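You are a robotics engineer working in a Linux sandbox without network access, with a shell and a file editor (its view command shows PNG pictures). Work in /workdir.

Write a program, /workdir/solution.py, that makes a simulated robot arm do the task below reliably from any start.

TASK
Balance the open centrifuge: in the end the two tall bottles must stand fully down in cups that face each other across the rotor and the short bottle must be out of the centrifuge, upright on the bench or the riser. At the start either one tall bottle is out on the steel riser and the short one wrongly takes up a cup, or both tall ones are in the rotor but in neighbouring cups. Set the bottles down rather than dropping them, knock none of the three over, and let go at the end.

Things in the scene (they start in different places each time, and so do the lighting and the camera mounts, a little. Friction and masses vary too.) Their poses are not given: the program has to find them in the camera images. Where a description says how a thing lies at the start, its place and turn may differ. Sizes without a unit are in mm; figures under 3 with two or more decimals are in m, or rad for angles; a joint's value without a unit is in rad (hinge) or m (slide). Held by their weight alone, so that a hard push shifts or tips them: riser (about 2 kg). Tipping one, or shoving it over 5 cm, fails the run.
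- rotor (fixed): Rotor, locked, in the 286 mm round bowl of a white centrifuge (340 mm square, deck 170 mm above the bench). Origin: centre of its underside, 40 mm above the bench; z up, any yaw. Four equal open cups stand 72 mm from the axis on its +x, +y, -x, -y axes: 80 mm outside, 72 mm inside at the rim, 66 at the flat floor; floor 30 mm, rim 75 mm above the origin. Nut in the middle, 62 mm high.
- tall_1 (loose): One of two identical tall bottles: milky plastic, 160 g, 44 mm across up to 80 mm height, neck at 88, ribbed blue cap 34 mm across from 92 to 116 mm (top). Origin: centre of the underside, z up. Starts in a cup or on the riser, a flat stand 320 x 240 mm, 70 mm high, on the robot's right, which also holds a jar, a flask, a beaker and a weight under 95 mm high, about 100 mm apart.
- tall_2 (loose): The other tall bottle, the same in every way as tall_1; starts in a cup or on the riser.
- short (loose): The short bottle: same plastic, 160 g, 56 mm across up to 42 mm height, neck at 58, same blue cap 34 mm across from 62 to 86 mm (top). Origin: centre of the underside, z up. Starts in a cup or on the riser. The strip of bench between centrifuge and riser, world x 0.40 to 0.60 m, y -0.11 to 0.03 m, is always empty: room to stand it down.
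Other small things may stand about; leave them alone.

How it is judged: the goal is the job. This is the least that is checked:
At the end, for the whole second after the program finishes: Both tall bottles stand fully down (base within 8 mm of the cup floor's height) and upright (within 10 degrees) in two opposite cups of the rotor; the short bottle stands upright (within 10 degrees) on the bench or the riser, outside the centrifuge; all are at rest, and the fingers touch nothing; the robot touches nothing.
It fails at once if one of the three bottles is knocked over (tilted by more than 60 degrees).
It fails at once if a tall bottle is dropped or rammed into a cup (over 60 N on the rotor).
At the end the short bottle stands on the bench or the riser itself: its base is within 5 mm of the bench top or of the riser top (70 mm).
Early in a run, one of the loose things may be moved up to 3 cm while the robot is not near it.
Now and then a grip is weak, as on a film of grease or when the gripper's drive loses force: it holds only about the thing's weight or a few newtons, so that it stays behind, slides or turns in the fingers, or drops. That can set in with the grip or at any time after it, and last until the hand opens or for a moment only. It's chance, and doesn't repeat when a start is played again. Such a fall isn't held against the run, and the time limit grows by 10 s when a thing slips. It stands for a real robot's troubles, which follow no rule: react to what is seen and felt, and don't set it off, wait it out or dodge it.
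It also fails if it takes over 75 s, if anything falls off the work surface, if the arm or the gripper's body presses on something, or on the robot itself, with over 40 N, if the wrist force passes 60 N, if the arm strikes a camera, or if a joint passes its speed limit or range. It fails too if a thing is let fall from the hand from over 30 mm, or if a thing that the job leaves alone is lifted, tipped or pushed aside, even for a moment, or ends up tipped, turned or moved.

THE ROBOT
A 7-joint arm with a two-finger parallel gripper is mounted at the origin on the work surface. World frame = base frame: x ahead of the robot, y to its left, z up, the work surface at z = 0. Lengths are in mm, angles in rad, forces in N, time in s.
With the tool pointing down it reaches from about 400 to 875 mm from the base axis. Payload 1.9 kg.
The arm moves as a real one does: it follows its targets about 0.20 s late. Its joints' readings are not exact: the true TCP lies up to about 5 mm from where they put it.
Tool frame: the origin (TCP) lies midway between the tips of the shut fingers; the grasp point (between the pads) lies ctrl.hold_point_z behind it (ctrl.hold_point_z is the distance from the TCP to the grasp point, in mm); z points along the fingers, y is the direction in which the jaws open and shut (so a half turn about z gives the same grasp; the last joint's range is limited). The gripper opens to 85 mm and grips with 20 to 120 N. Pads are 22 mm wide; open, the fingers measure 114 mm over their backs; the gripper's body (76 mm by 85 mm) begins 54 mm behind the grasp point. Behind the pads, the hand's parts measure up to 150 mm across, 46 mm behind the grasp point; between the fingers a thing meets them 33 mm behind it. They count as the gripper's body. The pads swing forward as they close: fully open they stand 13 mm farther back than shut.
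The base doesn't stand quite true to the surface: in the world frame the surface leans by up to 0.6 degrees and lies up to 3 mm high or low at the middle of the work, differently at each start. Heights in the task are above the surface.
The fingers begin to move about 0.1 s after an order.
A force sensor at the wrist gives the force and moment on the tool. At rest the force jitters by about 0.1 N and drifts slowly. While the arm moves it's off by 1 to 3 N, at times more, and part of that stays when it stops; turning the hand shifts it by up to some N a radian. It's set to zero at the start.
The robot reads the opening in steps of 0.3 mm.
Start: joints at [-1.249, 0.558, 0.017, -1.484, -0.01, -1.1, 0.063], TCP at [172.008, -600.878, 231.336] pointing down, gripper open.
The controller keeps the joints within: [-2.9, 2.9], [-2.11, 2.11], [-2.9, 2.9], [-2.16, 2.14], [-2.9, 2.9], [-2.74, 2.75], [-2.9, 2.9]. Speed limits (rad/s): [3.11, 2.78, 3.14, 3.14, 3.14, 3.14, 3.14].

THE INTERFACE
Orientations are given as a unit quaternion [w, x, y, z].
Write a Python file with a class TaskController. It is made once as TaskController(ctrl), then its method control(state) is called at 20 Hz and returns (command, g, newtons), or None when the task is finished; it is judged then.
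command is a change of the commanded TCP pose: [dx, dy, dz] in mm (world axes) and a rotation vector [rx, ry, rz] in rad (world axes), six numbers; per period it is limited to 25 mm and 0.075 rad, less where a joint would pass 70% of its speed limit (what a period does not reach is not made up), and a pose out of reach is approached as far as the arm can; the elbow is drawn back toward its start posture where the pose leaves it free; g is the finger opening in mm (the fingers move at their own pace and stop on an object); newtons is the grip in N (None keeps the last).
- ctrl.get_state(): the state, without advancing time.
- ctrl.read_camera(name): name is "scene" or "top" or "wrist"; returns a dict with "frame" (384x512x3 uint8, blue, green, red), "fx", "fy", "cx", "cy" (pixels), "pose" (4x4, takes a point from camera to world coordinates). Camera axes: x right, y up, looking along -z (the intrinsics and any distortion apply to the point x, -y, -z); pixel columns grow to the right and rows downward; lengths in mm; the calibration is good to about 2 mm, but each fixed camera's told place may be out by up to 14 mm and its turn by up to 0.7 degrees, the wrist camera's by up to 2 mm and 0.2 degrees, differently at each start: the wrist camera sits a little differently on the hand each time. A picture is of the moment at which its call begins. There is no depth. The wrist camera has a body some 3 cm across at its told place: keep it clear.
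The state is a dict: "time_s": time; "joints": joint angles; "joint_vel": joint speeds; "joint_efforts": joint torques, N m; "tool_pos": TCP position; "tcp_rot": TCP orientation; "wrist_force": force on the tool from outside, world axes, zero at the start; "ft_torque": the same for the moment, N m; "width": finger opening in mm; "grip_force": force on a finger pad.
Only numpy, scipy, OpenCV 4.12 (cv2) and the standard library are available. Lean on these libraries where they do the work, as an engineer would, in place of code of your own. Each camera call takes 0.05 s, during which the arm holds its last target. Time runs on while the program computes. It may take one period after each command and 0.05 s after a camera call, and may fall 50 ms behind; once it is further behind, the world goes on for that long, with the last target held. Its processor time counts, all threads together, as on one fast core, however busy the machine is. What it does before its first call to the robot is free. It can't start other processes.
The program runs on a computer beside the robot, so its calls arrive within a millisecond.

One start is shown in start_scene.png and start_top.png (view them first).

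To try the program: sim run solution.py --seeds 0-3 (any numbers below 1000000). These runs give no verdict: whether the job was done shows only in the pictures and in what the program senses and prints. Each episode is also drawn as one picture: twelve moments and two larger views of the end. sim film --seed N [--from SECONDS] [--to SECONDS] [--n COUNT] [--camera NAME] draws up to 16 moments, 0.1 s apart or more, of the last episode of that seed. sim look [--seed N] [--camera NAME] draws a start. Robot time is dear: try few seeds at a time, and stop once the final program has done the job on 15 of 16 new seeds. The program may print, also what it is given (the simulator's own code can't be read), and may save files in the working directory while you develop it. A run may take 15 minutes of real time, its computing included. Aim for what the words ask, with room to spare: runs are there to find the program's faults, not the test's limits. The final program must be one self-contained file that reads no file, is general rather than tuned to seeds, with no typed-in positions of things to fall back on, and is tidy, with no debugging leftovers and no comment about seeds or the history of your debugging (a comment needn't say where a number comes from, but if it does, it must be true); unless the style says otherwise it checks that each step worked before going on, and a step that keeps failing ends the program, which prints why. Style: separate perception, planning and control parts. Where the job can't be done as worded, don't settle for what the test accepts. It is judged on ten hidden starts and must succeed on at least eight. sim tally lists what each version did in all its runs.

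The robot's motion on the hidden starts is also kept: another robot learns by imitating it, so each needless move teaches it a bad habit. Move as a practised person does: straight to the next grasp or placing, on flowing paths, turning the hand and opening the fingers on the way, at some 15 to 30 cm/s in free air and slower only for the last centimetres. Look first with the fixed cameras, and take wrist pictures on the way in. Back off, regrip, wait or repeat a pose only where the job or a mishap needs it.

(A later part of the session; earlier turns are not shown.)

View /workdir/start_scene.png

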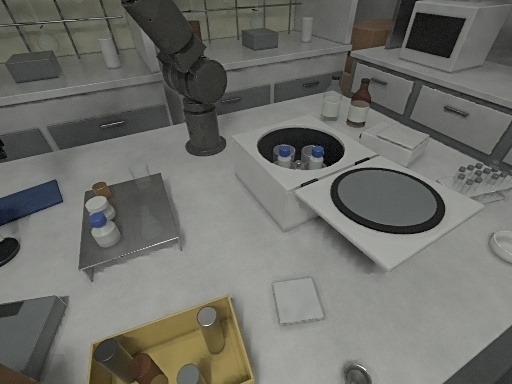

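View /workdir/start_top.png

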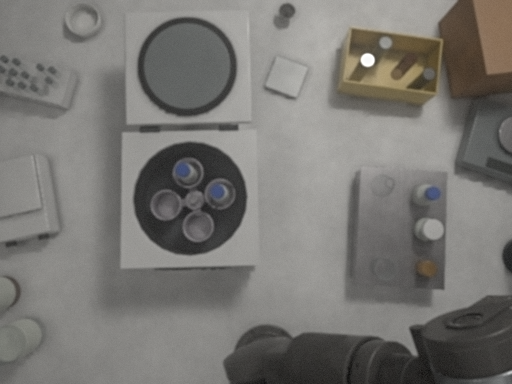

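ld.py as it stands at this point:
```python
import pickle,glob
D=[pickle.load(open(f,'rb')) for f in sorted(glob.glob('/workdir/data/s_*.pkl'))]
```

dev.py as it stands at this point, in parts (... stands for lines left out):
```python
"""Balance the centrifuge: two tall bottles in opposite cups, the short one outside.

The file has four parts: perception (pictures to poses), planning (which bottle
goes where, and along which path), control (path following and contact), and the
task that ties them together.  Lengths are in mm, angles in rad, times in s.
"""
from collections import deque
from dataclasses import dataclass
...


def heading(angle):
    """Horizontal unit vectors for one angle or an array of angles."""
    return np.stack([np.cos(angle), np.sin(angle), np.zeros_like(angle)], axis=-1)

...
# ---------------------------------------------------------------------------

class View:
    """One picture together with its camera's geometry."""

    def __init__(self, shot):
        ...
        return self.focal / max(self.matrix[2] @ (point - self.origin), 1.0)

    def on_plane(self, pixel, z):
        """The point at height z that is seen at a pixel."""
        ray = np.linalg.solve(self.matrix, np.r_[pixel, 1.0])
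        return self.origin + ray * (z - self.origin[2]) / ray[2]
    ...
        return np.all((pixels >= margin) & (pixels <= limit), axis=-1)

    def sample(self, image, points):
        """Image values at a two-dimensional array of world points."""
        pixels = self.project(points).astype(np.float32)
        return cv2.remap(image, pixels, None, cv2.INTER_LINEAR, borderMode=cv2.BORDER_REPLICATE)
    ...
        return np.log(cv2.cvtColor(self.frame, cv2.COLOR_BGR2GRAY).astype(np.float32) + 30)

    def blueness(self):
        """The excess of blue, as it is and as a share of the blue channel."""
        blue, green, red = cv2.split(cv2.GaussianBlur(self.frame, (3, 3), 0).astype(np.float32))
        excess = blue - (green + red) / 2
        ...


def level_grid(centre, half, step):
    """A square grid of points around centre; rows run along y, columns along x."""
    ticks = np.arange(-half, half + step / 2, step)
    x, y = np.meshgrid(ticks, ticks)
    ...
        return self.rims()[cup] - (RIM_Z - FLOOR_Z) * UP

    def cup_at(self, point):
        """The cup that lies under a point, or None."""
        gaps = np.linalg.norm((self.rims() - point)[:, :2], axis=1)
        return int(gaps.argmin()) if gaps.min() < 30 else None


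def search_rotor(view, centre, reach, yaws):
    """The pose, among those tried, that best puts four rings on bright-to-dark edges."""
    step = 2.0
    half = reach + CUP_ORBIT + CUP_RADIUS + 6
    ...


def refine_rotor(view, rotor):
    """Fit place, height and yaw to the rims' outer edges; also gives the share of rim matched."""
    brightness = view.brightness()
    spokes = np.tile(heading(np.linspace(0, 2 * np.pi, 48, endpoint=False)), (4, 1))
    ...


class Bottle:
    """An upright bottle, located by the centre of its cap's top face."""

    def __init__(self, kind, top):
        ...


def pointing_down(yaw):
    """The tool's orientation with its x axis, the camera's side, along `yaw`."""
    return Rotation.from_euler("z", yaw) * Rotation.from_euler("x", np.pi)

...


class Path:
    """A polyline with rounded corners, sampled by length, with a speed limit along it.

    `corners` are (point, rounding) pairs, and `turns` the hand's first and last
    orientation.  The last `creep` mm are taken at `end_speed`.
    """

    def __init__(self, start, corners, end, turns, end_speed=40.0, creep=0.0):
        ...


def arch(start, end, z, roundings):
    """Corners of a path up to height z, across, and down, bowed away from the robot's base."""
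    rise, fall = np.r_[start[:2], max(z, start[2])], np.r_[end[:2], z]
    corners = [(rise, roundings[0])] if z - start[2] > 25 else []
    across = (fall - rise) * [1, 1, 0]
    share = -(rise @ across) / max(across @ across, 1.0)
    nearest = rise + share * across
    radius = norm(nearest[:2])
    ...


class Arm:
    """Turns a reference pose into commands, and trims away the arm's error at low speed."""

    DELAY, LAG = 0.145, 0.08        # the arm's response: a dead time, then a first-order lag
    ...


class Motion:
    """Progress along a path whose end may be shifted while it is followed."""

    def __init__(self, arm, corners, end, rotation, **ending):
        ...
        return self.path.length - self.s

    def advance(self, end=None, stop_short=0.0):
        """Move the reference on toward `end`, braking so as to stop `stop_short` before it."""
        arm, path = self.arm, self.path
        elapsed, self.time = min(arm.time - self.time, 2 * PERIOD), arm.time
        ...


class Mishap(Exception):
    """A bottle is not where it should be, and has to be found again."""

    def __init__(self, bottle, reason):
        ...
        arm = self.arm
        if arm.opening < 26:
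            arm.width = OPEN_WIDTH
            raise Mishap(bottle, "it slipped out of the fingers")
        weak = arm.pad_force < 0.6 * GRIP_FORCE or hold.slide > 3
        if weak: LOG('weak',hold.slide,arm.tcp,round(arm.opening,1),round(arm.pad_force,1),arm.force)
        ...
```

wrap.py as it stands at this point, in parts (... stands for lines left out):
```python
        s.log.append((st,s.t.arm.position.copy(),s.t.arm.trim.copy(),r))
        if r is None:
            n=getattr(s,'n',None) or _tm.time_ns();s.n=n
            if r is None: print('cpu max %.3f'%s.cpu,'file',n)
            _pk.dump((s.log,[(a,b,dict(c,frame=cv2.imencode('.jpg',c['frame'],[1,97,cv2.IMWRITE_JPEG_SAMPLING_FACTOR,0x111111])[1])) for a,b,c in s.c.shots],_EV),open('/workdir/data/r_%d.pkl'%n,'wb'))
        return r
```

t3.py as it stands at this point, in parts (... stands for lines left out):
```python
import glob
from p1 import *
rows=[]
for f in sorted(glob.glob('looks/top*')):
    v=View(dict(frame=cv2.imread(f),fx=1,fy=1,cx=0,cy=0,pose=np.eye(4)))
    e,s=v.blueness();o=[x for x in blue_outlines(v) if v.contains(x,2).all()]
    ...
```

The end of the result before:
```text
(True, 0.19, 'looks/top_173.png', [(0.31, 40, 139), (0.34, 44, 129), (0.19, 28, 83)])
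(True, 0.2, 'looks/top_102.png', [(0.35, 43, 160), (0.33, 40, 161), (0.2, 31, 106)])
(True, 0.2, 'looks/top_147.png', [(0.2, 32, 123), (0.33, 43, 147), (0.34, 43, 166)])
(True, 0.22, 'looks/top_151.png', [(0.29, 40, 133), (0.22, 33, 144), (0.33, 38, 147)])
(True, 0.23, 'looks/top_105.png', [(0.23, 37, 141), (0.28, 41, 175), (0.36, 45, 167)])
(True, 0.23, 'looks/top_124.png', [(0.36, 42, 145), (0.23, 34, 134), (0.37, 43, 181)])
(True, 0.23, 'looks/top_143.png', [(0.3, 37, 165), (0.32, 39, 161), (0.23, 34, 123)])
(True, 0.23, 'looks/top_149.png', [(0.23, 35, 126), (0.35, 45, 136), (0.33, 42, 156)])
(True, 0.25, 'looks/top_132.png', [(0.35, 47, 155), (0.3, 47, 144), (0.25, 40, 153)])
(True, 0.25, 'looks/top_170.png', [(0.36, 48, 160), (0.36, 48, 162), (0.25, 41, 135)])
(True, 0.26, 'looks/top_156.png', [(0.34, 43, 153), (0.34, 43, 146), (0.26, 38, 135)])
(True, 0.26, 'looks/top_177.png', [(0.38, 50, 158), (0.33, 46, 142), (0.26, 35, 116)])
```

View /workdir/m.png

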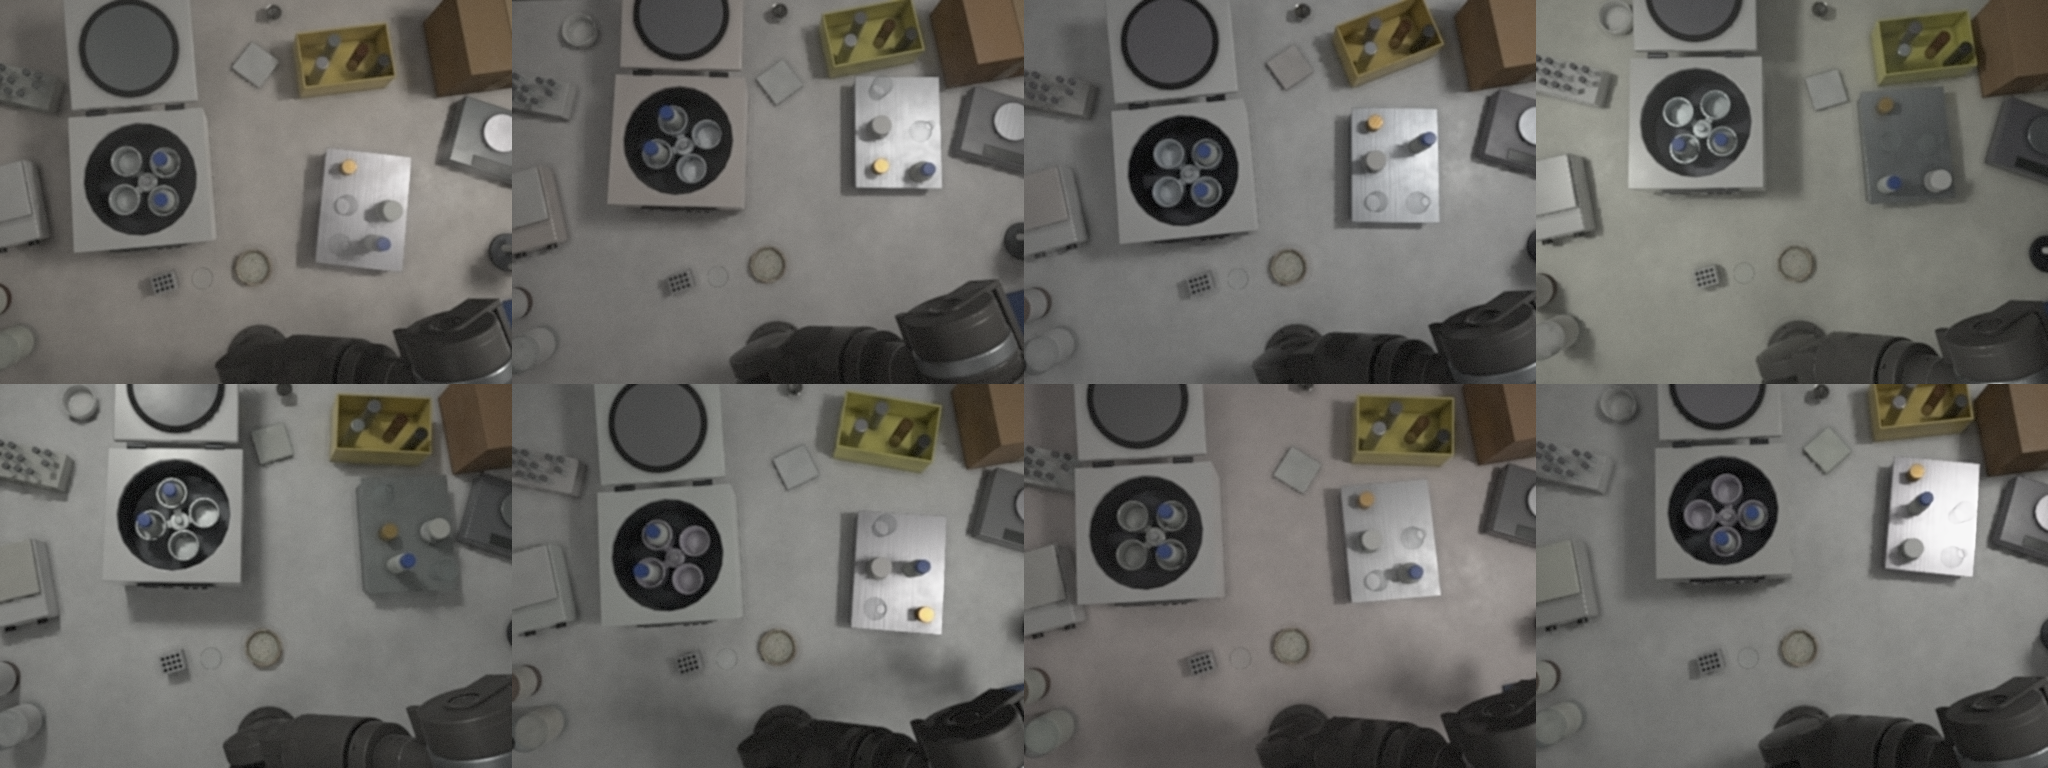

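```bash
cd /workdir; cat > solution.py <<'E'
"""Balance the centrifuge: two tall bottles in opposite cups, the short one outside.

The file has four parts: perception (pictures to poses), planning (which bottle
goes where, and along which path), control (following a path with the arm), and
the task that ties them together.  Lengths are in mm, angles in rad, times in s.
"""
from collections import deque
from dataclasses import dataclass

import cv2
import numpy as np
from scipy.optimize import least_squares
from scipy.spatial.transform import Rotation

cv2.setNumThreads(1)

# Sizes given with the task; heights are above the bench.
DECK_Z, BOWL_RADIUS = 170.0, 143.0
FLOOR_Z, RIM_Z, CUP_RADIUS, CUP_ORBIT = 70.0, 115.0, 40.0, 72.0
RISER_Z = 70.0
CAP_RADIUS, CAP_HEIGHT = 17.0, 24.0
HEIGHT = {"tall": 116.0, "short": 86.0}
FREE_STRIP = np.array([[400.0, -110.0], [600.0, 30.0]])
REACH = (380.0, 875.0)

UP = np.array([0.0, 0.0, 1.0])


def norm(vector):
    return float(np.linalg.norm(vector))


def apart(a, b):
    """Horizontal distance between points, or between arrays of points."""
    return np.linalg.norm((a - b)[..., :2], axis=-1)


def heading(angle):
    """Horizontal unit vectors for one angle or an array of angles."""
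    return np.stack([np.cos(angle), np.sin(angle), np.zeros_like(angle)], axis=-1)


def circle(count):
    return heading(np.linspace(0, 2 * np.pi, count, endpoint=False))


# ---------------------------------------------------------------------------
# Perception
# ---------------------------------------------------------------------------

class View:
    """One picture together with its camera's geometry."""

    def __init__(self, shot):
        self.frame = shot["frame"]
        self.size = np.array(self.frame.shape[1::-1])
        self.focal = shot["fx"]
        self.origin = np.array(shot["pose"][:3, 3], float)
        intrinsics = np.array([[shot["fx"], 0, shot["cx"]], [0, shot["fy"], shot["cy"]], [0, 0, 1]])
        self.matrix = intrinsics @ np.diag([1, -1, -1]) @ shot["pose"][:3, :3].T

    def project(self, points):
        scaled = (points - self.origin) @ self.matrix.T
        return scaled[..., :2] / np.maximum(scaled[..., 2:], 1.0)

    def pixels_per_mm(self, point):
        return self.focal / max(self.matrix[2] @ (point - self.origin), 1.0)

    def on_plane(self, pixel, z):
        """The point at height z that is seen at a pixel."""
        ray = np.linalg.solve(self.matrix, np.r_[pixel, 1.0])
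        return self.origin + ray * (z - self.origin[2]) / ray[2]

    def contains(self, pixels, margin=0.0):
        return np.all((pixels >= margin) & (pixels <= self.size - 1 - margin), axis=-1)

    def sample(self, image, points):
        """Image values at a two-dimensional array of world points."""
        pixels = self.project(points).astype(np.float32)
        return cv2.remap(image, pixels, None, cv2.INTER_LINEAR, borderMode=cv2.BORDER_REPLICATE)

    def brightness(self):
        return np.log(cv2.cvtColor(self.frame, cv2.COLOR_BGR2GRAY).astype(np.float32) + 30)

    def blueness(self):
        """The excess of blue, as it is and as a share of the blue channel."""
        blue, green, red = cv2.split(cv2.GaussianBlur(self.frame, (3, 3), 0).astype(np.float32))
        excess = blue - (green + red) / 2
        return excess, excess / (blue + 25)


def level_grid(centre, half, step):
    """A square grid of points around centre; rows run along y, columns along x."""
    ticks = np.arange(-half, half + step / 2, step)
    x, y = np.meshgrid(ticks, ticks)
    return centre + np.dstack([x, y, np.zeros_like(x)])


class Patch:
    """A blue patch in a picture, compared with a cap by its extent in many directions."""

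    DIRECTIONS = circle(24)[:, :2]
    CAP = np.vstack([CAP_RADIUS * circle(32), CAP_RADIUS * circle(32) - CAP_HEIGHT * UP])

    def __init__(self, view, outline):
        self.view, self.outline = view, outline
        self.middle = (outline.min(axis=0) + outline.max(axis=0)) / 2
        self.extent = (outline @ self.DIRECTIONS.T).max(axis=0) + 0.4
        self.whole = view.contains(outline, 2).all()

    def gap(self, top):
        """How far sideways the patch lies from a cap whose top face is centred at `top`."""
        return apart(self.view.on_plane(self.middle, top[2] - CAP_HEIGHT / 2), top)

    def fit(self, z, free_height=False):
        """The centre of the top face of an upright cap that looks like this, and the mean error."""
        start = self.view.on_plane(self.middle, z - CAP_HEIGHT / 2) + CAP_HEIGHT / 2 * UP
        count = 3 if free_height else 2

        def misfit(p):
            pixels = self.view.project(np.r_[p, z][:3] + self.CAP)
            return (pixels @ self.DIRECTIONS.T).max(axis=0) - self.extent

        result = least_squares(misfit, start[:count], loss="soft_l1", max_nfev=12, xtol=1e-5)
        top = np.r_[result.x, z][:3]
        return top, np.abs(result.fun).mean() / self.view.pixels_per_mm(top)


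def blue_patches(view, least_share=0.17):
    excess, share = view.blueness()
    seeds = ((share > least_share) & (excess > 16)).astype(np.uint8)
    count, labels, stats, _ = cv2.connectedComponentsWithStats(seeds)
    patches = []
    for label in range(1, count):
        x, y, w, h, area = stats[label]
        if area < 25:
            continue
        box = np.s_[max(y - 4, 0):y + h + 4, max(x - 4, 0):x + w + 4]
        near = cv2.dilate((labels[box] == label).astype(np.uint8), np.ones((5, 5), np.uint8))
        peak = cv2.dilate(excess[box], np.ones((7, 7), np.uint8))
        pixels = cv2.findNonZero(near * (excess[box] > np.maximum(14, 0.4 * peak)))
        if pixels is not None:
            outline = cv2.convexHull(pixels)[:, 0] + [box[1].start, box[0].start]
            patches.append(Patch(view, outline.astype(np.float32)))
    return patches


def find_bowl(view, around, reach):
    """The centre of the bowl's mouth, a dark ring inside the bright deck, or None."""
    step, outer = 4.0, BOWL_RADIUS + 17
    grid = level_grid(np.r_[around[:2], DECK_Z], reach + outer, step)
    brightness = view.brightness()
    radius = np.linalg.norm(level_grid(np.zeros(3), outer, step), axis=2)
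    deck = (radius > BOWL_RADIUS) & (radius < outer)
    wall = (radius < BOWL_RADIUS) & (radius > BOWL_RADIUS - 22)
    template = (deck / deck.sum() - wall / wall.sum()).astype(np.float32)
    score = cv2.matchTemplate(view.sample(brightness, grid), template, cv2.TM_CCORR)
    _, contrast, _, (column, row) = cv2.minMaxLoc(score)
    if contrast < 0.2:
        return None
    centre = grid[row + len(template) // 2, column + len(template) // 2]
    spokes, offsets = circle(72), np.arange(-12, 12.1, 0.5)
    profiles = view.sample(brightness, centre + spokes[:, None] * (BOWL_RADIUS + offsets)[:, None])
    edges = offsets[3:-3][np.argmax(profiles[:, 6:] - profiles[:, :-6], axis=1)]
    shift = least_squares(lambda p: spokes[:, :2] @ p[:2] + p[2] - edges, np.zeros(3), loss="soft_l1").x
    return centre + np.r_[shift[:2], 0]


@dataclass
class Rotor:
    centre: np.ndarray      # on the axis, level with the cups' rims
    yaw: float

    @property
    def bench_z(self):
        return self.centre[2] - RIM_Z

    def rims(self):
        return self.centre + CUP_ORBIT * heading(self.yaw + np.arange(4) * np.pi / 2)

    def floor(self, cup):
        return self.rims()[cup] - (RIM_Z - FLOOR_Z) * UP

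    def cup_at(self, point):
        """The cup that lies under a point, or None."""
        gaps = apart(self.rims(), point)
        return int(gaps.argmin()) if gaps.min() < 28 else None


def search_rotor(view, centre, reach, yaws):
    """The pose, among those tried, that best puts four rings on bright-to-dark edges."""
    step = 2.0
    grid = level_grid(centre, reach + CUP_ORBIT + CUP_RADIUS + 6, step)
    plane = cv2.GaussianBlur(view.sample(view.brightness(), grid), (0, 0), 0.8)
    slopes = [cv2.Sobel(plane, cv2.CV_32F, *order, scale=1 / 8) for order in ((1, 0), (0, 1))]
    weight = view.contains(view.project(grid)) / (np.hypot(*slopes) + np.float32(0.08))
    ring = level_grid(np.zeros(3), CUP_RADIUS + 6, step)
    radius = np.linalg.norm(ring, axis=2) + 1e-6
    band = np.exp(-0.5 * ((radius - CUP_RADIUS) / 1.5) ** 2)
    inward = (-ring * (band / radius / band.sum())[..., None]).astype(np.float32)
    response = sum(cv2.filter2D(slope * weight, -1, inward[..., k]) for k, slope in enumerate(slopes))
    size, middle = int(2 * reach / step) + 1, (len(grid) - 1) / 2
    scores = np.array([sum(cv2.getRectSubPix(response, (size, size), tuple(middle + rim[:2] / step))
                           for rim in Rotor(np.zeros(3), yaw).rims()) for yaw in yaws])
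    best, row, column = np.unravel_index(scores.argmax(), scores.shape)
    return Rotor(centre + np.array([column * step - reach, row * step - reach, 0]), yaws[best])


def refine_rotor(view, rotor):
    """Fit place, height and yaw to the rims' outer edges; also gives the share of rim matched."""
    brightness = view.brightness()
    spokes, cups = np.tile(circle(48), (4, 1)), np.repeat(np.arange(4), 48)
    for span in (5.0, 3.0):
        offsets = np.arange(-span, span + 0.1, 0.25)
        rims = rotor.rims()[cups]
        profiles = view.sample(brightness, rims[:, None] + spokes[:, None] * (CUP_RADIUS + offsets)[:, None])
        fall = profiles[:, :-6] - profiles[:, 6:]
        edges = rims + spokes * (CUP_RADIUS + offsets[3:-3][fall.argmax(axis=1)])[:, None]
        good = (fall.max(axis=1) > 0.15) & view.contains(view.project(edges), 5)
        if good.sum() < 30:
            return rotor, 0.0
        rays = edges[good] - view.origin

        def moved(p):
            return Rotor(rotor.centre + p[:3], rotor.yaw + p[3] / CUP_ORBIT)

        def misfit(p):
            trial = moved(p)
            hits = view.origin + rays * (trial.centre[2] - view.origin[2]) / rays[:, 2:]
            return apart(hits, trial.rims()[cups[good]]) - CUP_RADIUS

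        result = least_squares(misfit, np.zeros(4), loss="cauchy", f_scale=0.7, max_nfev=12, xtol=1e-3)
        rotor = moved(result.x)
    return rotor, np.sum(np.abs(result.fun) < 1.0) / len(cups)


class Bottle:
    """An upright bottle, located by the centre of its cap's top face."""

    def __init__(self, kind, top, cup):
        self.kind = kind
        self.expect_at(top, cup)

    @property
    def base(self):
        return self.top - HEIGHT[self.kind] * UP

    @property
    def seen(self):
        return len(self.sightings) >= 2

    def expect_at(self, top, cup):
        self.top, self.cup = np.array(top, float), cup
        self.expected_z = self.top[2]
        self.sightings = deque(maxlen=12)

    def sight(self, patches):
        """Add a wrist picture's line of sight to the cap, and intersect the recent ones."""
        patch = min((p for p in patches if p.whole), key=lambda p: p.gap(self.top), default=None)
        if patch is None or patch.gap(self.top) > (75 if self.cup is None else 45):
            return
        point, error = patch.fit(self.top[2], free_height=True)
        if error > 1.4 or abs(point[2] - self.expected_z) > 45:
            return
        ray = (point - patch.view.origin) / norm(point - patch.view.origin)
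        if self.sightings and norm(np.cross(self.sightings[-1][0] - point, ray)) > 7:
            self.sightings.clear()      # the bottle has been moved
        self.sightings.append((point, ray, (0.5 / max(error, 0.5)) ** 3))
        matrix, vector = 0.03 * np.outer(UP, UP), 0.03 * self.expected_z * UP
        for point, ray, weight in self.sightings:
            across = weight * (np.eye(3) - 0.998 * np.outer(ray, ray))
            matrix, vector = matrix + across, vector + across @ point
        self.top = np.linalg.solve(matrix, vector)


class Hold:
    """Where a gripped bottle sits in the hand."""

    SLIDES = np.arange(-10, 40, 0.5)

    def __init__(self, bottle, tcp, attitude):
        self.bottle = bottle
        self.top = attitude.inv().apply(bottle.top - tcp) * [1, 0, 1]      # the jaws centre it in y
        self.slide, self.first = 0.0, None

    def hang(self, attitude):
        """The way from the TCP to the bottle's base."""
        return attitude.apply(self.top + (HEIGHT[self.bottle.kind] + self.slide) * UP)

    def watch(self, view, patches, tcp, attitude):
        """Measure the slide by the cap's lower edge, which always shows against the bottle's body."""
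        centre = view.project(tcp + attitude.apply(self.top + (self.slide + CAP_HEIGHT / 2) * UP))
        edge = self.top + [CAP_RADIUS, 0, CAP_HEIGHT] + self.SLIDES[:, None] * UP
        rows = view.project(tcp + attitude.apply(edge))[:, 1]
        for patch in patches:
            if cv2.pointPolygonTest(patch.outline, tuple(centre), False) > 0:
                slide = self.SLIDES[np.abs(rows - patch.outline[:, 1].min()).argmin()]
                self.first = slide if self.first is None else self.first
                self.slide = slide - self.first


class World:
    """What is known of the rotor and the three bottles."""

    def __init__(self, rotor, bottles):
        self.rotor, self.bottles = rotor, bottles
        self.rotor_match = 0.0      # the share of rim matched in the best wrist picture

    def others(self, bottle):
        return [other.top for other in self.bottles if other is not bottle]

    def update(self, view, patches, skip=None):
        """Take in a wrist picture."""
        if view.contains(view.project(self.rotor.rims())).sum() >= 3:
            self.update_rotor(view)
        for bottle in self.bottles:
            if bottle is not skip:
                bottle.sight(patches)

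    def update_rotor(self, view):
        rotor = self.rotor
        if not self.rotor_match:
            rotor = search_rotor(view, rotor.centre, 40, rotor.yaw + np.radians(np.arange(-6, 7, 2)))
        rotor, match = refine_rotor(view, rotor)
        if match > max(0.4, self.rotor_match - 0.1):
            for bottle in self.bottles:
                if bottle.cup is not None and not bottle.sightings:
                    bottle.expect_at(bottle.top + rotor.centre - self.rotor.centre, bottle.cup)
            self.rotor, self.rotor_match = rotor, max(match, self.rotor_match)

    def correct_kind(self, bottle):
        """Rename a bottle whose measured height is that of the other kind; tells whether it did."""
        kind = "short" if bottle.kind == "tall" else "tall"
        step = HEIGHT[kind] - HEIGHT[bottle.kind]
        if len(bottle.sightings) < 3 or (bottle.top[2] - bottle.expected_z) / step < 0.6:
            return False
        partner = min((other for other in self.bottles if other.kind == kind), key=lambda other: other.top[2])
        partner.kind, bottle.kind = bottle.kind, kind
        for renamed, change in ((bottle, step), (partner, -step)):
            renamed.expect_at(np.r_[renamed.top[:2], renamed.expected_z + change], renamed.cup)
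        return True

    def standing_place(self, bottle, patches, tolerance):
        """The top of a lost bottle, if a cap that is not another's stands at a likely height."""
        fits = []
        for patch in patches:
            if patch.whole and all(patch.gap(other) > 35 for other in self.others(bottle)):
                for support in (0.0, RISER_Z, DECK_Z):
                    top, error = patch.fit(self.rotor.bench_z + support + HEIGHT[bottle.kind])
                    in_bowl = apart(top, self.rotor.centre) < BOWL_RADIUS - 15
                    likely = not in_bowl or (support == FLOOR_Z and self.rotor.cup_at(top) is not None)
                    if likely and error < tolerance and REACH[0] < norm(top[:2]) < REACH[1]:
                        fits.append((error, top))
        return min(fits, key=lambda fit: fit[0])[1] if fits else None


def survey(top, scene, least_share):
    """The world, to a centimetre or two, from the fixed cameras; None if they do not show it all."""
    bowl = find_bowl(top, top.on_plane(top.size / 2, DECK_Z), 520)
    if bowl is None:
        return None
    rotor = search_rotor(top, np.r_[bowl[:2], RIM_Z], 4, np.radians(np.arange(0, 90, 1.5)))

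    # The cups' floors and the riser are equally high, so each cap has two possible places.
    caps = []
    for patch in blue_patches(top, least_share):
        (tall, error), (short, _) = (patch.fit(FLOOR_Z + HEIGHT[kind]) for kind in ("tall", "short"))
        if patch.whole and error < 7 and REACH[0] - 50 < norm(tall[:2]) < REACH[1]:
            caps.append({"tall": tall, "short": short, "error": error, "cup": rotor.cup_at((tall + short) / 2)})

    # The scene camera decides between them; the bowl shows how far the two calibrations disagree.
    scene_bowl = find_bowl(scene, bowl, 88)
    offset = (np.zeros(3) if scene_bowl is None else scene_bowl - bowl) - CAP_HEIGHT / 2 * UP
    share = cv2.GaussianBlur(scene.blueness()[1], (0, 0), 1.5)

    def support(place, slack):
        return scene.sample(share, level_grid(place + offset, slack, 2.0)).max()

    inside = [cap for cap in caps if cap["cup"] is not None]
    outside = [cap for cap in caps if apart(cap["tall"], bowl) > BOWL_RADIUS]
    if len({cap["cup"] for cap in inside}) != 2 or len(inside) != 2 or not outside:
        return None
    caps = inside + [min(outside, key=lambda cap: cap["error"] - 20 * max(support(cap[k], 20) for k in HEIGHT))]
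    short = np.argmax([support(cap["short"], 6) - support(cap["tall"], 6) for cap in caps])
    kinds = ["short" if i == short else "tall" for i in range(3)]
    return World(rotor, [Bottle(kind, cap[kind], cap["cup"]) for kind, cap in zip(kinds, caps)])


# ---------------------------------------------------------------------------
# Planning
# ---------------------------------------------------------------------------

CRUISE_SPEED, CLIMB_SPEED, TOUCH_SPEED = 245.0, 180.0, 11.0
ACCELERATION, TURN_RATE = 550.0, 0.7
INNER_REACH = 450.0         # paths keep about this far from the robot's base
TRAVEL_Z = 240.0            # of the empty hand's finger tips
CARRY_Z = 207.0             # of a carried bottle's base: above the deck and the other caps
HOP_Z = RIM_Z + 32          # the same, between neighbouring cups
GRASP_DEPTH = 23.0          # of the finger tips below the cap's top
OVERTRAVEL = 12.0           # how far below its expected height a support is felt for
CAMERA_ARM = 82.0           # of the wrist camera from the tool's axis


@dataclass
class Spot:
    """A place to stand a bottle: its base, its cup if it has one, and the hand's orientation."""
    base: np.ndarray
    cup: int | None
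    rotation: Rotation


def pointing_down(yaw):
    """The tool's orientation with its x axis, the camera's side, along `yaw`."""
    return Rotation.from_euler("z", yaw) * Rotation.from_euler("x", np.pi)


def balanced(world):
    cups = [bottle.cup for bottle in world.bottles if bottle.kind == "tall"]
    return None not in cups and abs(cups[0] - cups[1]) == 2


def next_move(world, hand):
    """The nearest bottle that can go where it belongs and its cup (None: the bench), or None."""
    free = set(range(4)) - {bottle.cup for bottle in world.bottles}
    moves = [(bottle, None) for bottle in world.bottles
             if bottle.kind == "short" and (bottle.cup is not None or bottle.base[2] > RIM_Z)]
    talls = [bottle for bottle in world.bottles if bottle.kind == "tall"]
    for mover, stayer in (talls, talls[::-1]):
        if stayer.cup is not None and (stayer.cup + 2) % 4 in free:
            moves.append((mover, (stayer.cup + 2) % 4))
    return min(moves, key=lambda move: norm(move[0].top - hand), default=None)


def choose_rotation(world, bottle, tips, present):
    """The hand's orientation nearest the present one that keeps the fingers clear with their tips at `tips`."""
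    yaws = np.arctan2(tips[1], tips[0]) + np.radians(np.arange(-135, 136, 5))      # the last joint's range
    jaws = heading(yaws + np.pi / 2)
    x, y, _ = present.apply([1, 0, 0])
    cost = np.abs(yaws - np.arctan2(y, x))
    in_bowl = world.rotor.cup_at(tips) is not None
    for knuckle in (tips + 55 * jaws, tips - 55 * jaws):
        for other in world.others(bottle):
            cost += 0.08 * np.maximum(0, 70 - apart(knuckle, other))
        if in_bowl:
            cost += 0.03 * np.maximum(0, apart(knuckle, world.rotor.centre) - (BOWL_RADIUS - 23))
    if tips[2] < RIM_Z:
        cost += 5 * np.abs(jaws[:, 1])      # down on the bench, the jaws open along the free strip
    return pointing_down(yaws[cost.argmin()])


def cup_spot(world, bottle, cup, present):
    base = world.rotor.floor(cup)
    tips = base + (HEIGHT[bottle.kind] - GRASP_DEPTH) * UP
    return Spot(base, cup, choose_rotation(world, bottle, tips, present))


def bench_spot(world, bottle, start):
    """The spot on the free strip nearest `start` where hand and camera clear the other bottles."""
    yaw, y = -np.pi / 2, FREE_STRIP[:, 1].mean()
    bases = np.array([[x, y, world.rotor.bench_z] for x in np.arange(INNER_REACH, FREE_STRIP[1, 0] - 35, 10)])
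    cost = apart(bases, start)
    for other in world.others(bottle):
        cost += 5 * np.maximum(0, 75 - apart(bases + CAMERA_ARM * heading(yaw), other))
        cost += 50 * np.maximum(0, 100 - apart(bases, other))
    return Spot(bases[cost.argmin()], None, pointing_down(yaw))


def nearest_refuge(world, bottle, base, spots):
    """Of `spots` and the free strip, where a slipping bottle with its base at `base` is soonest stood."""
    bench = bench_spot(world, bottle, base)
    if base[2] > DECK_Z and all(apart(bench.base, other) > 90 for other in world.others(bottle)):
        spots = spots + [bench]
    return min(spots, key=lambda spot: apart(spot.base, base) + 0.5 * abs(base[2] - spot.base[2]))


def arch(start, end, z, roundings, slant=0.0):
    """Corners of a path up to height z, across, and down, bowed away from the robot's base.

    With `slant` the way down begins a little short of the end, which makes up for
    the arm's running on as it stops.
    """
    distance = apart(start, end)
    if distance < 3:
        return []
    direction = (end - start) * [1, 1, 0] / distance
    rise = np.r_[start[:2], z]
    fall = np.r_[end[:2], z] - direction * min(slant * (z - end[2]), distance / 4)
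    corners = [(rise, roundings[0])] if z - start[2] > 20 else []
    along = -rise @ direction
    nearest = (rise + along * direction)[:2]
    if 0.15 < along / distance < 0.85 and norm(nearest) < INNER_REACH:
        corners.append((np.r_[nearest * (1.5 * INNER_REACH / norm(nearest) - 0.5), z], 350.0))
    return corners + [(fall, roundings[1])]


class Path:
    """A polyline with rounded corners, sampled by length, with a speed limit along it.

    `corners` are (point, rounding) pairs, and `rotations` the hand's first and last
    orientation.  The last `creep` mm are taken at `end_speed`.
    """

    def __init__(self, start, corners, end, rotations, end_speed=40.0, creep=0.0):
        line = np.vstack([start, *self.bends(start, corners, end), end])
        lengths = np.r_[0, np.cumsum(np.linalg.norm(np.diff(line, axis=0), axis=1) + 1e-6)]
        self.length = lengths[-1]
        self.s = np.linspace(0, self.length, int(self.length / 2) + 3)
        self.points = np.column_stack([np.interp(self.s, lengths, track) for track in line.T])

        self.first, self.turn = rotations[0], (rotations[1] * rotations[0].inv()).as_rotvec()
        margin = min(45.0, self.length / 4)
        phase = np.clip((self.s - margin) / (self.length - 2 * margin), 0, 1)
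        self.turned = phase ** 2 * (3 - 2 * phase)

        step = self.s[1]
        tangent = np.gradient(self.points, step, axis=0)
        curvature = np.linalg.norm(np.gradient(tangent, step, axis=0), axis=1)
        limit = np.min([np.full_like(self.s, CRUISE_SPEED),
                        CLIMB_SPEED / (np.abs(tangent[:, 2]) + 1e-9),
                        np.sqrt(ACCELERATION / (curvature + 1e-9)),
                        TURN_RATE / (norm(self.turn) * np.gradient(self.turned, step) + 1e-9),
                        45 + 4 * self.s,
                        end_speed + 3 * np.maximum(self.length - creep - self.s, 0)], axis=0)
        for i in range(len(limit) - 2, -1, -1):
            limit[i] = min(limit[i], np.sqrt(limit[i + 1] ** 2 + 2 * ACCELERATION * step))
        self.limit = limit

    @staticmethod
    def bends(start, corners, end):
        """A quadratic Bezier curve for each corner; neighbours share the leg between them."""
        nodes = [(start, 0.0), *corners, (end, 0.0)]
        u = np.linspace(0, 1, 30)[:, None]
        for before, (corner, rounding), after in zip(nodes, nodes[1:], nodes[2:]):
            entry, leave = (corner + (point - corner) * rounding / max(rounding + other, norm(point - corner))
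                            for point, other in (before, after))
            yield (1 - u) ** 2 * entry + 2 * u * (1 - u) * corner + u ** 2 * leave

    def speed_limit(self, s):
        return np.interp(s, self.s, self.limit)

    def pose(self, s):
        position = np.array([np.interp(s, self.s, track) for track in self.points.T])
        return position, Rotation.from_rotvec(self.turn * np.interp(s, self.s, self.turned)) * self.first


# ---------------------------------------------------------------------------
# Control
# ---------------------------------------------------------------------------

PERIOD = 0.05
OPEN_WIDTH, GRIP_FORCE, FIRM_GRIP = 60.0, 40.0, 120.0
TOUCH_FORCE, BUMP_FORCE = 2.5, 15.0


class Arm:
    """Turns a reference pose into commands, and trims away the arm's error at low speed."""

    DELAY, LAG = 0.145, 0.08        # the arm's response: a dead time, then a first-order lag

    def __init__(self, state):
        self.time = state["time_s"]
        self.position = np.array(state["tool_pos"], float)
        self.rotation = Rotation.from_quat(np.roll(state["tcp_rot"], -1))
        self.width, self.grip = state["width"], GRIP_FORCE
        self.sent_position, self.sent_rotation = self.position.copy(), self.rotation
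        self.history = deque([(self.time, self.position.copy())], maxlen=12)
        self.expected = self.position.copy()
        self.trim, self.trimming = np.zeros(3), True
        self.sense(state)

    def sense(self, state):
        dt, self.time = state["time_s"] - self.time, state["time_s"]
        self.tcp = np.array(state["tool_pos"], float)
        self.attitude = Rotation.from_quat(np.roll(state["tcp_rot"], -1))
        self.force = np.array(state["wrist_force"], float)
        self.opening, self.pad_force = state["width"], state["grip_force"]
        for moment in self.time - self.DELAY - dt * np.array([0.9, 0.7, 0.5, 0.3, 0.1]):
            target = next((p for t, p in reversed(self.history) if t <= moment), self.history[0][1])
            self.expected += (target - self.expected) * (1 - np.exp(-0.2 * dt / self.LAG))
        if self.trimming and norm(self.position - self.expected) < 14:
            self.trim -= min(dt, PERIOD) * np.clip(self.tcp - self.expected, -6, 6)

    def command(self):
        step = self.position + self.trim - self.sent_position
        step *= min(1.0, 24.9 / max(norm(step), 1e-9))
        turn = (self.rotation * self.sent_rotation.inv()).as_rotvec()
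        turn *= min(1.0, 0.074 / max(norm(turn), 1e-9))
        self.sent_position = self.sent_position + step
        self.sent_rotation = Rotation.from_rotvec(turn) * self.sent_rotation
        self.history.append((self.time, self.sent_position - self.trim))
        return np.r_[step, turn], self.width, self.grip

    def stop_pressing(self):
        """Take the reference's height back to just above the arm's."""
        self.position = np.r_[self.position[:2], self.tcp[2] + 0.5]

    def wait(self, seconds, until):
        """Hold the reference until a condition holds, for `seconds` at most; tells whether it does."""
        deadline = self.time + seconds
        while self.time < deadline and not until():
            yield
        return until()


class Motion:
    """Progress along a path whose end may be shifted while it is followed."""

    def __init__(self, arm, corners, end, rotation, **ending):
        self.arm = arm
        self.path = Path(arm.position, corners, end, (arm.rotation, rotation), **ending)
        self.s, self.speed, self.time = 0.0, 0.0, arm.time - PERIOD
        self.shift = np.zeros(3)
        self.stalled = 0.0      # how long it has stood still

    @property
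    def remaining(self):
        return self.path.length - self.s

    @property
    def end(self):
        return self.path.points[-1] + self.shift

    def advance(self, end=None, stop_short=0.0):
        """Move the reference on toward `end`, braking so as to stop `stop_short` before it."""
        arm, path = self.arm, self.path
        elapsed, self.time = min(arm.time - self.time, 2 * PERIOD), arm.time
        for dt in [elapsed / 5] * 5:
            braking = np.sqrt(2 * ACCELERATION * max(self.remaining - stop_short, 0))
            braking = max(braking, self.speed - 2 * ACCELERATION * dt)
            self.speed = min(self.speed + ACCELERATION * dt, path.speed_limit(self.s), braking)
            self.s = min(self.s + self.speed * dt, path.length)
        self.stalled = 0.0 if self.speed else self.stalled + elapsed
        if end is not None:
            change = (end - self.end) * min(1.0, elapsed / 0.15)
            self.shift += change * min(1.0, 100 * elapsed / max(norm(change), 1e-9))
        position, arm.rotation = path.pose(self.s)
        arm.position = position + self.shift * min(1.0, 2 * self.s / path.length)

    def brake(self):
        while self.speed > 0:
            self.advance(stop_short=np.inf)
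            yield

    def finish(self):
        while self.remaining > 0:
            self.advance()
            yield


# ---------------------------------------------------------------------------
# Task
# ---------------------------------------------------------------------------

MAX_MOVES = 9


class Failure(Exception):
    """Something went wrong that ends the job."""


class Mishap(Exception):
    """A bottle is not where it should be, and has to be found again."""

    def __init__(self, bottle, reason):
        super().__init__(f"the {bottle.kind} bottle {reason}")
        self.bottle = bottle


class TaskController:
    """Each step is a generator that sets the arm's reference and yields once a period."""

    def __init__(self, ctrl):
        self.ctrl = ctrl
        self.arm, self.world = None, None
        self.placed = None      # a bottle let go but not yet seen standing, and its spot
        self.steps = self.run()

    def control(self, state):
        self.arm = self.arm or Arm(state)
        self.arm.sense(state)
        try:
            next(self.steps)
        except StopIteration:
            return None
        except Failure as failure:
            print(f"Stopped at {state['time_s']:.1f} s: {failure}.")
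            return None
        return self.arm.command()

    def run(self):
        for least_share in (0.15, 0.11, 0.08):
            self.world = survey(self.view("top"), self.view("scene"), least_share)
            if self.world:
                break
        else:
            raise Failure("the fixed cameras do not show the rotor and the three bottles")

        trouble = "the grip keeps slipping"
        for _ in range(MAX_MOVES):
            move = next_move(self.world, self.arm.position)
            try:
                if move is None:
                    yield from self.withdraw()
                    if not balanced(self.world):
                        raise Failure("the tall bottles cannot be brought into opposite cups")
                    return
                bottle, cup = move
                if (yield from self.pick(bottle)):
                    yield from self.transfer(bottle, cup)
            except Mishap as mishap:
                trouble = mishap
                print(f"At {self.arm.time:.1f} s {mishap}.")
                yield from self.find_again(mishap.bottle)
        raise Failure(f"not done after {MAX_MOVES} tries: {trouble}")

    # Sensing

    def view(self, camera):
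        view = View(self.ctrl.read_camera(camera))
        self.arm.sense(self.ctrl.get_state())
        return view

    def look(self, hold=None):
        """Update the world, and the bottle in the hand, from a wrist picture."""
        self.arm.sense(self.ctrl.get_state())
        hand = self.arm.tcp, self.arm.attitude
        view = self.view("wrist")
        patches = blue_patches(view)
        if hold:
            hold.watch(view, patches, *hand)
        self.world.update(view, patches, skip=hold.bottle if hold else None)

    def check_placed(self, overdue):
        """See, while the hand rises, that the bottle just let go stands on its spot."""
        if self.placed:
            bottle, spot = self.placed
            if bottle.seen and apart(bottle.base, spot.base) < 18 and abs(bottle.base[2] - spot.base[2]) < 8:
                self.placed = None
            elif overdue:
                raise Mishap(bottle, "is not seen standing where it was put")

    def grip_is_weak(self, hold):
        """Feel the grip, squeeze harder if it gives, and notice an empty hand."""
        arm = self.arm
        if arm.opening < 26:
            raise Mishap(hold.bottle, "slipped out of the fingers")
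        weak = arm.pad_force < 0.6 * GRIP_FORCE
        if weak or hold.slide > 4:
            arm.grip = FIRM_GRIP
        return weak

    # Steps

    def pick(self, bottle):
        """Take a bottle by its cap; gives False if it proves to be of the other kind."""
        arm, world = self.arm, self.world
        if self.placed and self.placed[0] is bottle:
            self.placed = None
        bottle.expect_at(bottle.top, bottle.cup)
        grasp = bottle.top - GRASP_DEPTH * UP
        above = apart(grasp, arm.position) < 25
        corners = [] if above else arch(arm.position, grasp, max(TRAVEL_Z, bottle.top[2] + 40), (55, 70))
        beside_cap = above and arm.position[2] < bottle.top[2] + 10
        rotation = arm.rotation if beside_cap else choose_rotation(world, bottle, grasp, arm.rotation)
        motion = Motion(arm, corners, grasp, rotation, end_speed=35)
        arm.width, arm.grip = OPEN_WIDTH, GRIP_FORCE
        while motion.remaining > 0 or norm(arm.tcp - grasp) > 6:
            if self.placed or not bottle.seen or motion.remaining > 12:
                if self.placed or motion.remaining < 330:
                    self.look()
            self.check_placed(overdue=motion.s > 110 or motion.remaining < 50)
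            if world.correct_kind(bottle):
                yield from motion.brake()
                return False
            if norm(arm.force) > BUMP_FORCE:
                yield from self.back_off()
                raise Mishap(bottle, "could not be reached without bumping into something")
            if motion.stalled > 1.5:
                raise Mishap(bottle, "could not be lined up with the hand")
            grasp = bottle.top - GRASP_DEPTH * UP
            lined_up = bottle.seen and apart(motion.end, grasp) < 4
            motion.advance(grasp, stop_short=0 if lined_up else GRASP_DEPTH + 10)
            yield
        arm.width = 0.0
        if not (yield from arm.wait(1.0, lambda: arm.opening < 36 and arm.pad_force > 1)):
            raise Mishap(bottle, "was not gripped by its cap")
        return True

    def transfer(self, bottle, cup):
        """Carry the gripped bottle to a cup or the bench; if the grip gives, to the nearest safe place."""
        arm, world = self.arm, self.world
        hold = Hold(bottle, arm.tcp, arm.attitude)
        source = Spot(arm.tcp + hold.hang(arm.attitude), bottle.cup, arm.rotation)
        goal = bench_spot(world, bottle, arm.tcp) if cup is None else cup_spot(world, bottle, cup, arm.rotation)
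        hop = cup is not None and bottle.cup is not None and (cup - bottle.cup) % 2 == 1
        z = world.rotor.bench_z + (HOP_Z if hop else CARRY_Z)
        spot = yield from self.carry(hold, goal, max(z, source.base[2] + 30), source)
        for _ in range(3):
            if spot is None:
                return
            spot = yield from self.carry(hold, spot, None, None)
        raise Failure(f"the {bottle.kind} bottle keeps meeting something on its way down")

    def carry(self, hold, spot, z, source):
        """Take the held bottle to a spot, its base at height z (None: as it is), and stand it there.

        Gives None once it has been let go, or else the spot to try next.  `source`
        is where it came from, for as long as a weak grip may change the plan.
        """
        arm, world = self.arm, self.world

        def end():
            if source and spot.cup is not None:
                spot.base = world.rotor.floor(spot.cup)
            return spot.base - hold.hang(spot.rotation) - OVERTRAVEL * UP

        level = arm.position[2] if z is None else z - hold.hang(spot.rotation)[2]
        low = z is not None and z < DECK_Z
        corners = arch(arm.position, end(), level, (30, 30) if low else (45, 55), 0.0 if spot.cup is None else 0.07)
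        creep = OVERTRAVEL + (4 if spot.cup is None else 2)
        motion = Motion(arm, corners, end(), spot.rotation, end_speed=TOUCH_SPEED, creep=creep)
        firm_at = arm.time
        while motion.remaining > creep + 8:
            self.look(hold)
            weak = self.grip_is_weak(hold)
            firm_at = firm_at if weak else arm.time
            lifting = source and motion.s < motion.remaining and apart(arm.position, source.base) < 10
            if source and ((weak and lifting) or arm.time - firm_at > 0.25 or hold.slide > 10):
                base = arm.position + hold.hang(arm.rotation)
                refuge = nearest_refuge(world, hold.bottle, base, [spot, source])
                if refuge is not spot:
                    print(f"At {arm.time:.1f} s the grip on the {hold.bottle.kind} bottle is weak: setting it down.")
                    yield from self.halt(motion, hold)
                    return refuge
            if motion.s > 40 and norm(arm.force) > BUMP_FORCE:
                yield from self.back_off()
                return spot
            if motion.stalled > 1.5:
                raise Failure("the wrist camera does not find the rotor's cups")
            cups_known = spot.cup is None or world.rotor_match > 0
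            motion.advance(end(), stop_short=0 if cups_known else RIM_Z - FLOOR_Z + OVERTRAVEL + 60)
            yield
        yield from self.touch_down(motion, hold, end)
        yield from self.release(hold.bottle, spot)

    def halt(self, motion, hold):
        """Brake, and keep watch on the held bottle while the arm catches up."""
        arm = self.arm
        deadline = arm.time + 0.6
        while motion.speed > 0 or (norm(arm.position - arm.tcp) > 5 and arm.time < deadline):
            motion.advance(stop_short=np.inf)
            yield
            self.look(hold)
            self.grip_is_weak(hold)

    def touch_down(self, motion, hold, end):
        """Creep down the last millimetres until the bottle's support is felt."""
        arm = self.arm
        arm.trimming = False
        forces = deque([arm.force[2]], maxlen=6)
        while motion.remaining > 0 and arm.force[2] - np.median(forces) < TOUCH_FORCE:
            forces.append(arm.force[2])
            self.grip_is_weak(hold)
            motion.advance(end())
            yield
        arm.stop_pressing()

    def release(self, bottle, spot):
        arm = self.arm
        arm.width = OPEN_WIDTH
        if not (yield from arm.wait(1.0, lambda: arm.opening > 40)):
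            raise Failure("the fingers do not open")
        arm.trimming = True
        bottle.expect_at(spot.base + HEIGHT[bottle.kind] * UP, spot.cup)
        self.placed = bottle, spot

    def back_off(self):
        arm = self.arm
        arm.position = arm.tcp + 3 * UP
        yield from Motion(arm, [], arm.position + 30 * UP, arm.rotation).finish()

    def withdraw(self):
        """Raise the open hand clear of the last bottle, and check that it stands."""
        arm = self.arm
        motion = Motion(arm, [], arm.position + 70 * UP, arm.rotation)
        while motion.remaining > 0:
            if self.placed:
                self.look()
                self.check_placed(overdue=False)
            motion.advance()
            yield
        self.check_placed(overdue=True)

    def find_again(self, bottle):
        """Find where a bottle now stands: below the hand, or else where a fixed camera shows a stray cap."""
        arm, world = self.arm, self.world
        arm.width, arm.trimming, self.placed = OPEN_WIDTH, True, None
        if (yield from self.watch_for(bottle)):
            return
        for camera in ("top", "scene", None):
            hint = bottle.top if camera is None else world.standing_place(bottle, blue_patches(self.view(camera)), 6)
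            if hint is not None:
                end = np.r_[hint[:2], TRAVEL_Z + 80]
                yield from Motion(arm, arch(arm.position, end, end[2], (40, 40))[:-1], end, arm.rotation).finish()
                if (yield from self.watch_for(bottle)):
                    return
        raise Failure(f"the {bottle.kind} bottle is not found standing; it has probably fallen over")

    def watch_for(self, bottle):
        """Look for a lost bottle with the wrist camera until it is seen standing still."""
        last, deadline = None, self.arm.time + 1.2
        while self.arm.time < deadline:
            yield
            top = self.world.standing_place(bottle, blue_patches(self.view("wrist")), 0.9)
            if top is not None and last is not None and norm(top - last) < 1.5:
                bottle.expect_at(top, self.world.rotor.cup_at(top))
                return True
            last = top
        return False
E
python3 - <<'E'
s=open('/workdir/solution.py').read()
s=s.replace("""            if self.placed or not bottle.seen or motion.remaining > 12:
                if self.placed or motion.remaining < 330:
                    self.look()
""","""            if self.placed or (motion.remaining < 330 and (motion.remaining > 12 or not bottle.seen)):
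                self.look()
""")
s=s.replace("""        self.stalled = 0.0 if self.speed else""","""        self.stalled = 0.0 if self.speed > 0 and self.remaining > 0 else""")
open('/workdir/solution.py','w').write(s)
E
cat > wrap.py <<'E'

import pickle as _pk,time as _tm
np.set_printoptions(precision=1,suppress=True,linewidth=220)
_T=[0]
def LOG(*a): print('%.2f'%_T[0],*a)
FAULT=globals().get('FAULT',lambda s,st:st); OUT=globals().get('OUT',lambda s,r:r)
class _Ctrl:
    def __init__(s,c,o): s.c=c;s.o=o;s.shots=[]
    def get_state(s): return FAULT(s.o,s.c.get_state())
    def read_camera(s,n):
        r=s.c.read_camera(n);s.shots.append((_T[0],n,r));return r
class _TC(TaskController):
    hold=None;spot=None;rim=False;n=0
    def pick(s,b):
        LOG('pick',b.kind,b.top,b.cup);r=yield from super().pick(b);a=s.arm
        LOG(' gripped',r,a.tcp-b.top+23*UP,'top',b.top,'n',len(b.sightings),'wt %.2f'%np.mean([x[2] for x in b.sightings] or [0]),'q7 %.1f'%s.st['joints'][6]);return r
    def carry(s,hold,spot,z,src):
        s.hold,s.spot,s.rim,s.t0=hold,spot,src is not None,s.arm.time;s.n+=1
        try: return (yield from super().carry(hold,spot,z,src))
        finally: s.hold=None
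    def grip_is_weak(s,h):
        w=super().grip_is_weak(h);a=s.arm
        if w or h.slide>4 and h.slide!=getattr(s,'ls',0): LOG('  weak',h.slide,a.tcp,'%.1f %.1f'%(a.opening,a.pad_force))
        s.ls=h.slide
        e=a.tcp+h.hang(a.attitude)-s.spot.base
        if s.rim and s.spot.cup is not None and norm(e[:2])<25 and e[2]<52: s.rim=False;LOG(' rim',e,'match %.2f'%s.world.rotor_match)
        return w
    def release(s,b,spot):
        a=s.arm;LOG(' touch',a.tcp+s.hold.hang(a.attitude)-spot.base,a.force,'slide',s.hold.slide);yield from super().release(b,spot)
_TC0=TaskController
class TaskController:
    def __init__(s,c): s.c=_Ctrl(c,s);s.t=_TC(s.c);s.log=[];s.cpu=0
    def control(s,st):
        _T[0]=st['time_s'];t=_tm.process_time();s.t.st=st
        try: r=s.t.control(FAULT(s,st))
        except Exception:
            import traceback;print(traceback.format_exc());r=None
        if st['time_s']>0: s.cpu=max(s.cpu,_tm.process_time()-t)
        s.log.append((st,s.t.arm.position.copy(),s.t.arm.trim.copy(),r))
        if r is None:
            n=_tm.time_ns()%10**9;w=s.t.world
            if w: LOG('end',[(b.kind,b.cup,b.base-w.rotor.floor(b.cup) if b.cup is not None else b.base) for b in w.bottles])
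            print('cpu max %.3f'%s.cpu,'q4min %.2f'%min(l[0]['joints'][3] for l in s.log),'file',n)
            _pk.dump((s.log,[(a,b,dict(c,frame=cv2.imencode('.jpg',c['frame'],[1,97,cv2.IMWRITE_JPEG_SAMPLING_FACTOR,0x111111])[1])) for a,b,c in s.c.shots],[]),open('/workdir/data/r_%d.pkl'%n,'wb'))
            return r
        return OUT(s,r)
E
cat > t4.py <<'E'
from ld import *
from solution import *
for th in (.15,.11,.08):
    print(th,[(lambda w:w and ''.join(b.kind[0] for b in w.bottles))(survey(View(d['top']),View(d['scene']),th)) for d in D])
    n=[]
    for f in sorted(glob.glob('looks/top*')):
        v=View(dict(D[0]['top'],frame=cv2.imread(f)));n.append(survey(v,View(D[0]['scene']),th) is not None)
    print(sum(n),len(n))
E
python3 t4.py; rm data/r_*; cat solution.py wrap.py > dev.py; for s in 173 102 9-10; do sim run dev.py --seeds $s | grep -v drawn; done
```

```text
0.15 ['tts', 'tst', 'tts', 'tts', 'stt', 'stt', 'stt', 'tst', 'tst', 'stt', 'stt', 'stt', 'tts', 'tts', 'stt', 'tts']
80 80
0.11 ['tts', 'tst', 'tts', 'tts', 'stt', 'stt', 'stt', 'tst', 'tst', 'stt', 'stt', 'stt', 'tts', 'tts', 'stt', 'tts']
80 80
0.08 ['tts', 'tst', 'tts', 'tts', 'stt', 'stt', 'stt', 'tst', 'tst', 'stt', 'stt', 'stt', 'tts', 'tts', 'stt', 'tts']
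80 80
seed 173: ran (17.9 s, 0.1 s of it while the program computed)
  peaks (forces smoothed over 0.04 s; joint_speed as a share of its limit): {'wrist_N': 36.9, 'joint_speed': 0.29}
  printed:
    0.00 pick tall [ 324.4 -306.3  186. ] None
    2.80  gripped True [-0.2 -0.8  1.1] top [ 324.5 -300.5  184.9] n 4 wt 1.00 q7 0.6
    7.30  rim [ 1.6  3.3 50. ] match 0.73
    8.25  touch [-0.2 -3.3  0.7] [ 1.1  1.3 29.5] slide 0.0
    8.45 pick short [434.7 258.3 157.4] 2
    10.80  gripped True [ 0.8 -0.8  0.7] top [434.4 258.  156.7] n 9 wt 1.00 q7 1.5
    15.45  touch [-0.2  0.6  1.1] [-0.4  3.5 14.9] slide 0.0
    16.50 end [('tall', 3, array([-0.3,  0.7,  0.3])), ('short', None, array([449.6, -38.7,  -0.4])), ('tall', 1, array([-0.6, -2.6,  0.7]))]
    cpu max 0.023 q4min -2.06 file 676068312
1 run
seed 102: ran (10.6 s, 0.05 s of it while the program computed)
  peaks (forces smoothed over 0.04 s; joint_speed as a share of its limit): {'wrist_N': 20.46, 'joint_speed': 0.17}
  printed:
    0.00 pick tall [579.2 323.1 186. ] 1
    5.60  gripped True [ 0.5 -1.1  1.1] top [566.5 308.6 181.1] n 5 wt 0.91 q7 1.9
    7.20  rim [ 3.   5.1 46.9] match 0.83
    8.25  touch [-0.4  0.7 -0.7] [-1.8  0.2  8.8] slide 0.0
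    9.30 end [('tall', 0, array([2.1, 0.7, 0.6])), ('tall', 2, array([-0.5,  0.6,  0.2])), ('short', None, array([ 512.3, -399.9,   70. ]))]
    cpu max 0.018 q4min -1.96 file 187448332
1 run
seed 9: ran (17.88 s, 0.08 s of it while the program computed)
  peaks (forces smoothed over 0.04 s; joint_speed as a share of its limit): {'wrist_N': 22.13, 'joint_speed': 0.17}
  printed:
    0.00 pick tall [ 563.1 -177.5  186. ] None
    3.80  gripped True [ 0.  -1.8  1.6] top [ 546.6 -183.1  184.2] n 5 wt 0.40 q7 1.0
    7.30  rim [ 1.5  0.5 51.4] match 0.58
    8.40  touch [-1.2 -1.7 -0.9] [-0.2  1.  13.7] slide 2.0
    8.60 pick short [521.  228.2 149.8] 2
    11.00  gripped True [0.1 0.2 0.6] top [521.3 228.1 151.2] n 8 wt 0.27 q7 1.0
    15.45  touch [ 0.4  0.8 -0.1] [-0.3  2.3  7.8] slide 2.0
    16.50 end [('short', None, array([520.6, -37.8,  -5.1])), ('tall', 1, array([-0.1, -3.8, -0.1])), ('tall', 3, array([-1. , -2.3,  2.9]))]
    cpu max 0.023 q4min -1.87 file 567392649
seed 10: ran (18.31 s, 0.11 s of it while the program computed)
  peaks (forces smoothed over 0.04 s; joint_speed as a share of its limit): {'wrist_N': 21.69, 'joint_speed': 0.18}
  printed:
    0.00 pick tall [ 457.3 -227.4  186. ] None
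    3.35  gripped True [-0.5 -1.8  1.3] top [ 457.3 -227.5  184.9] n 4 wt 1.00 q7 0.9
    7.45  rim [ 0.2 -0.  38. ] match 0.69
    8.50  touch [-0.2 -1.4 -0.7] [-2.1  0.2 14.9] slide 1.0
    8.70 pick short [580.6 344.2 153.6] 1
    11.05  gripped True [0.6 0.1 1.1] top [581.6 344.  154. ] n 7 wt 0.93 q7 1.8
    15.85  touch [0.3 1.3 0.6] [-0.2  2.8 10.7] slide -2.0
    16.90 end [('short', None, array([562.2, -39. ,  -1.9])), ('tall', 2, array([-1.3, -3.4,  1.8])), ('tall', 0, array([0.3, 0.3, 0.3]))]
    cpu max 0.025 q4min -1.89 file 401512804
2 run
```

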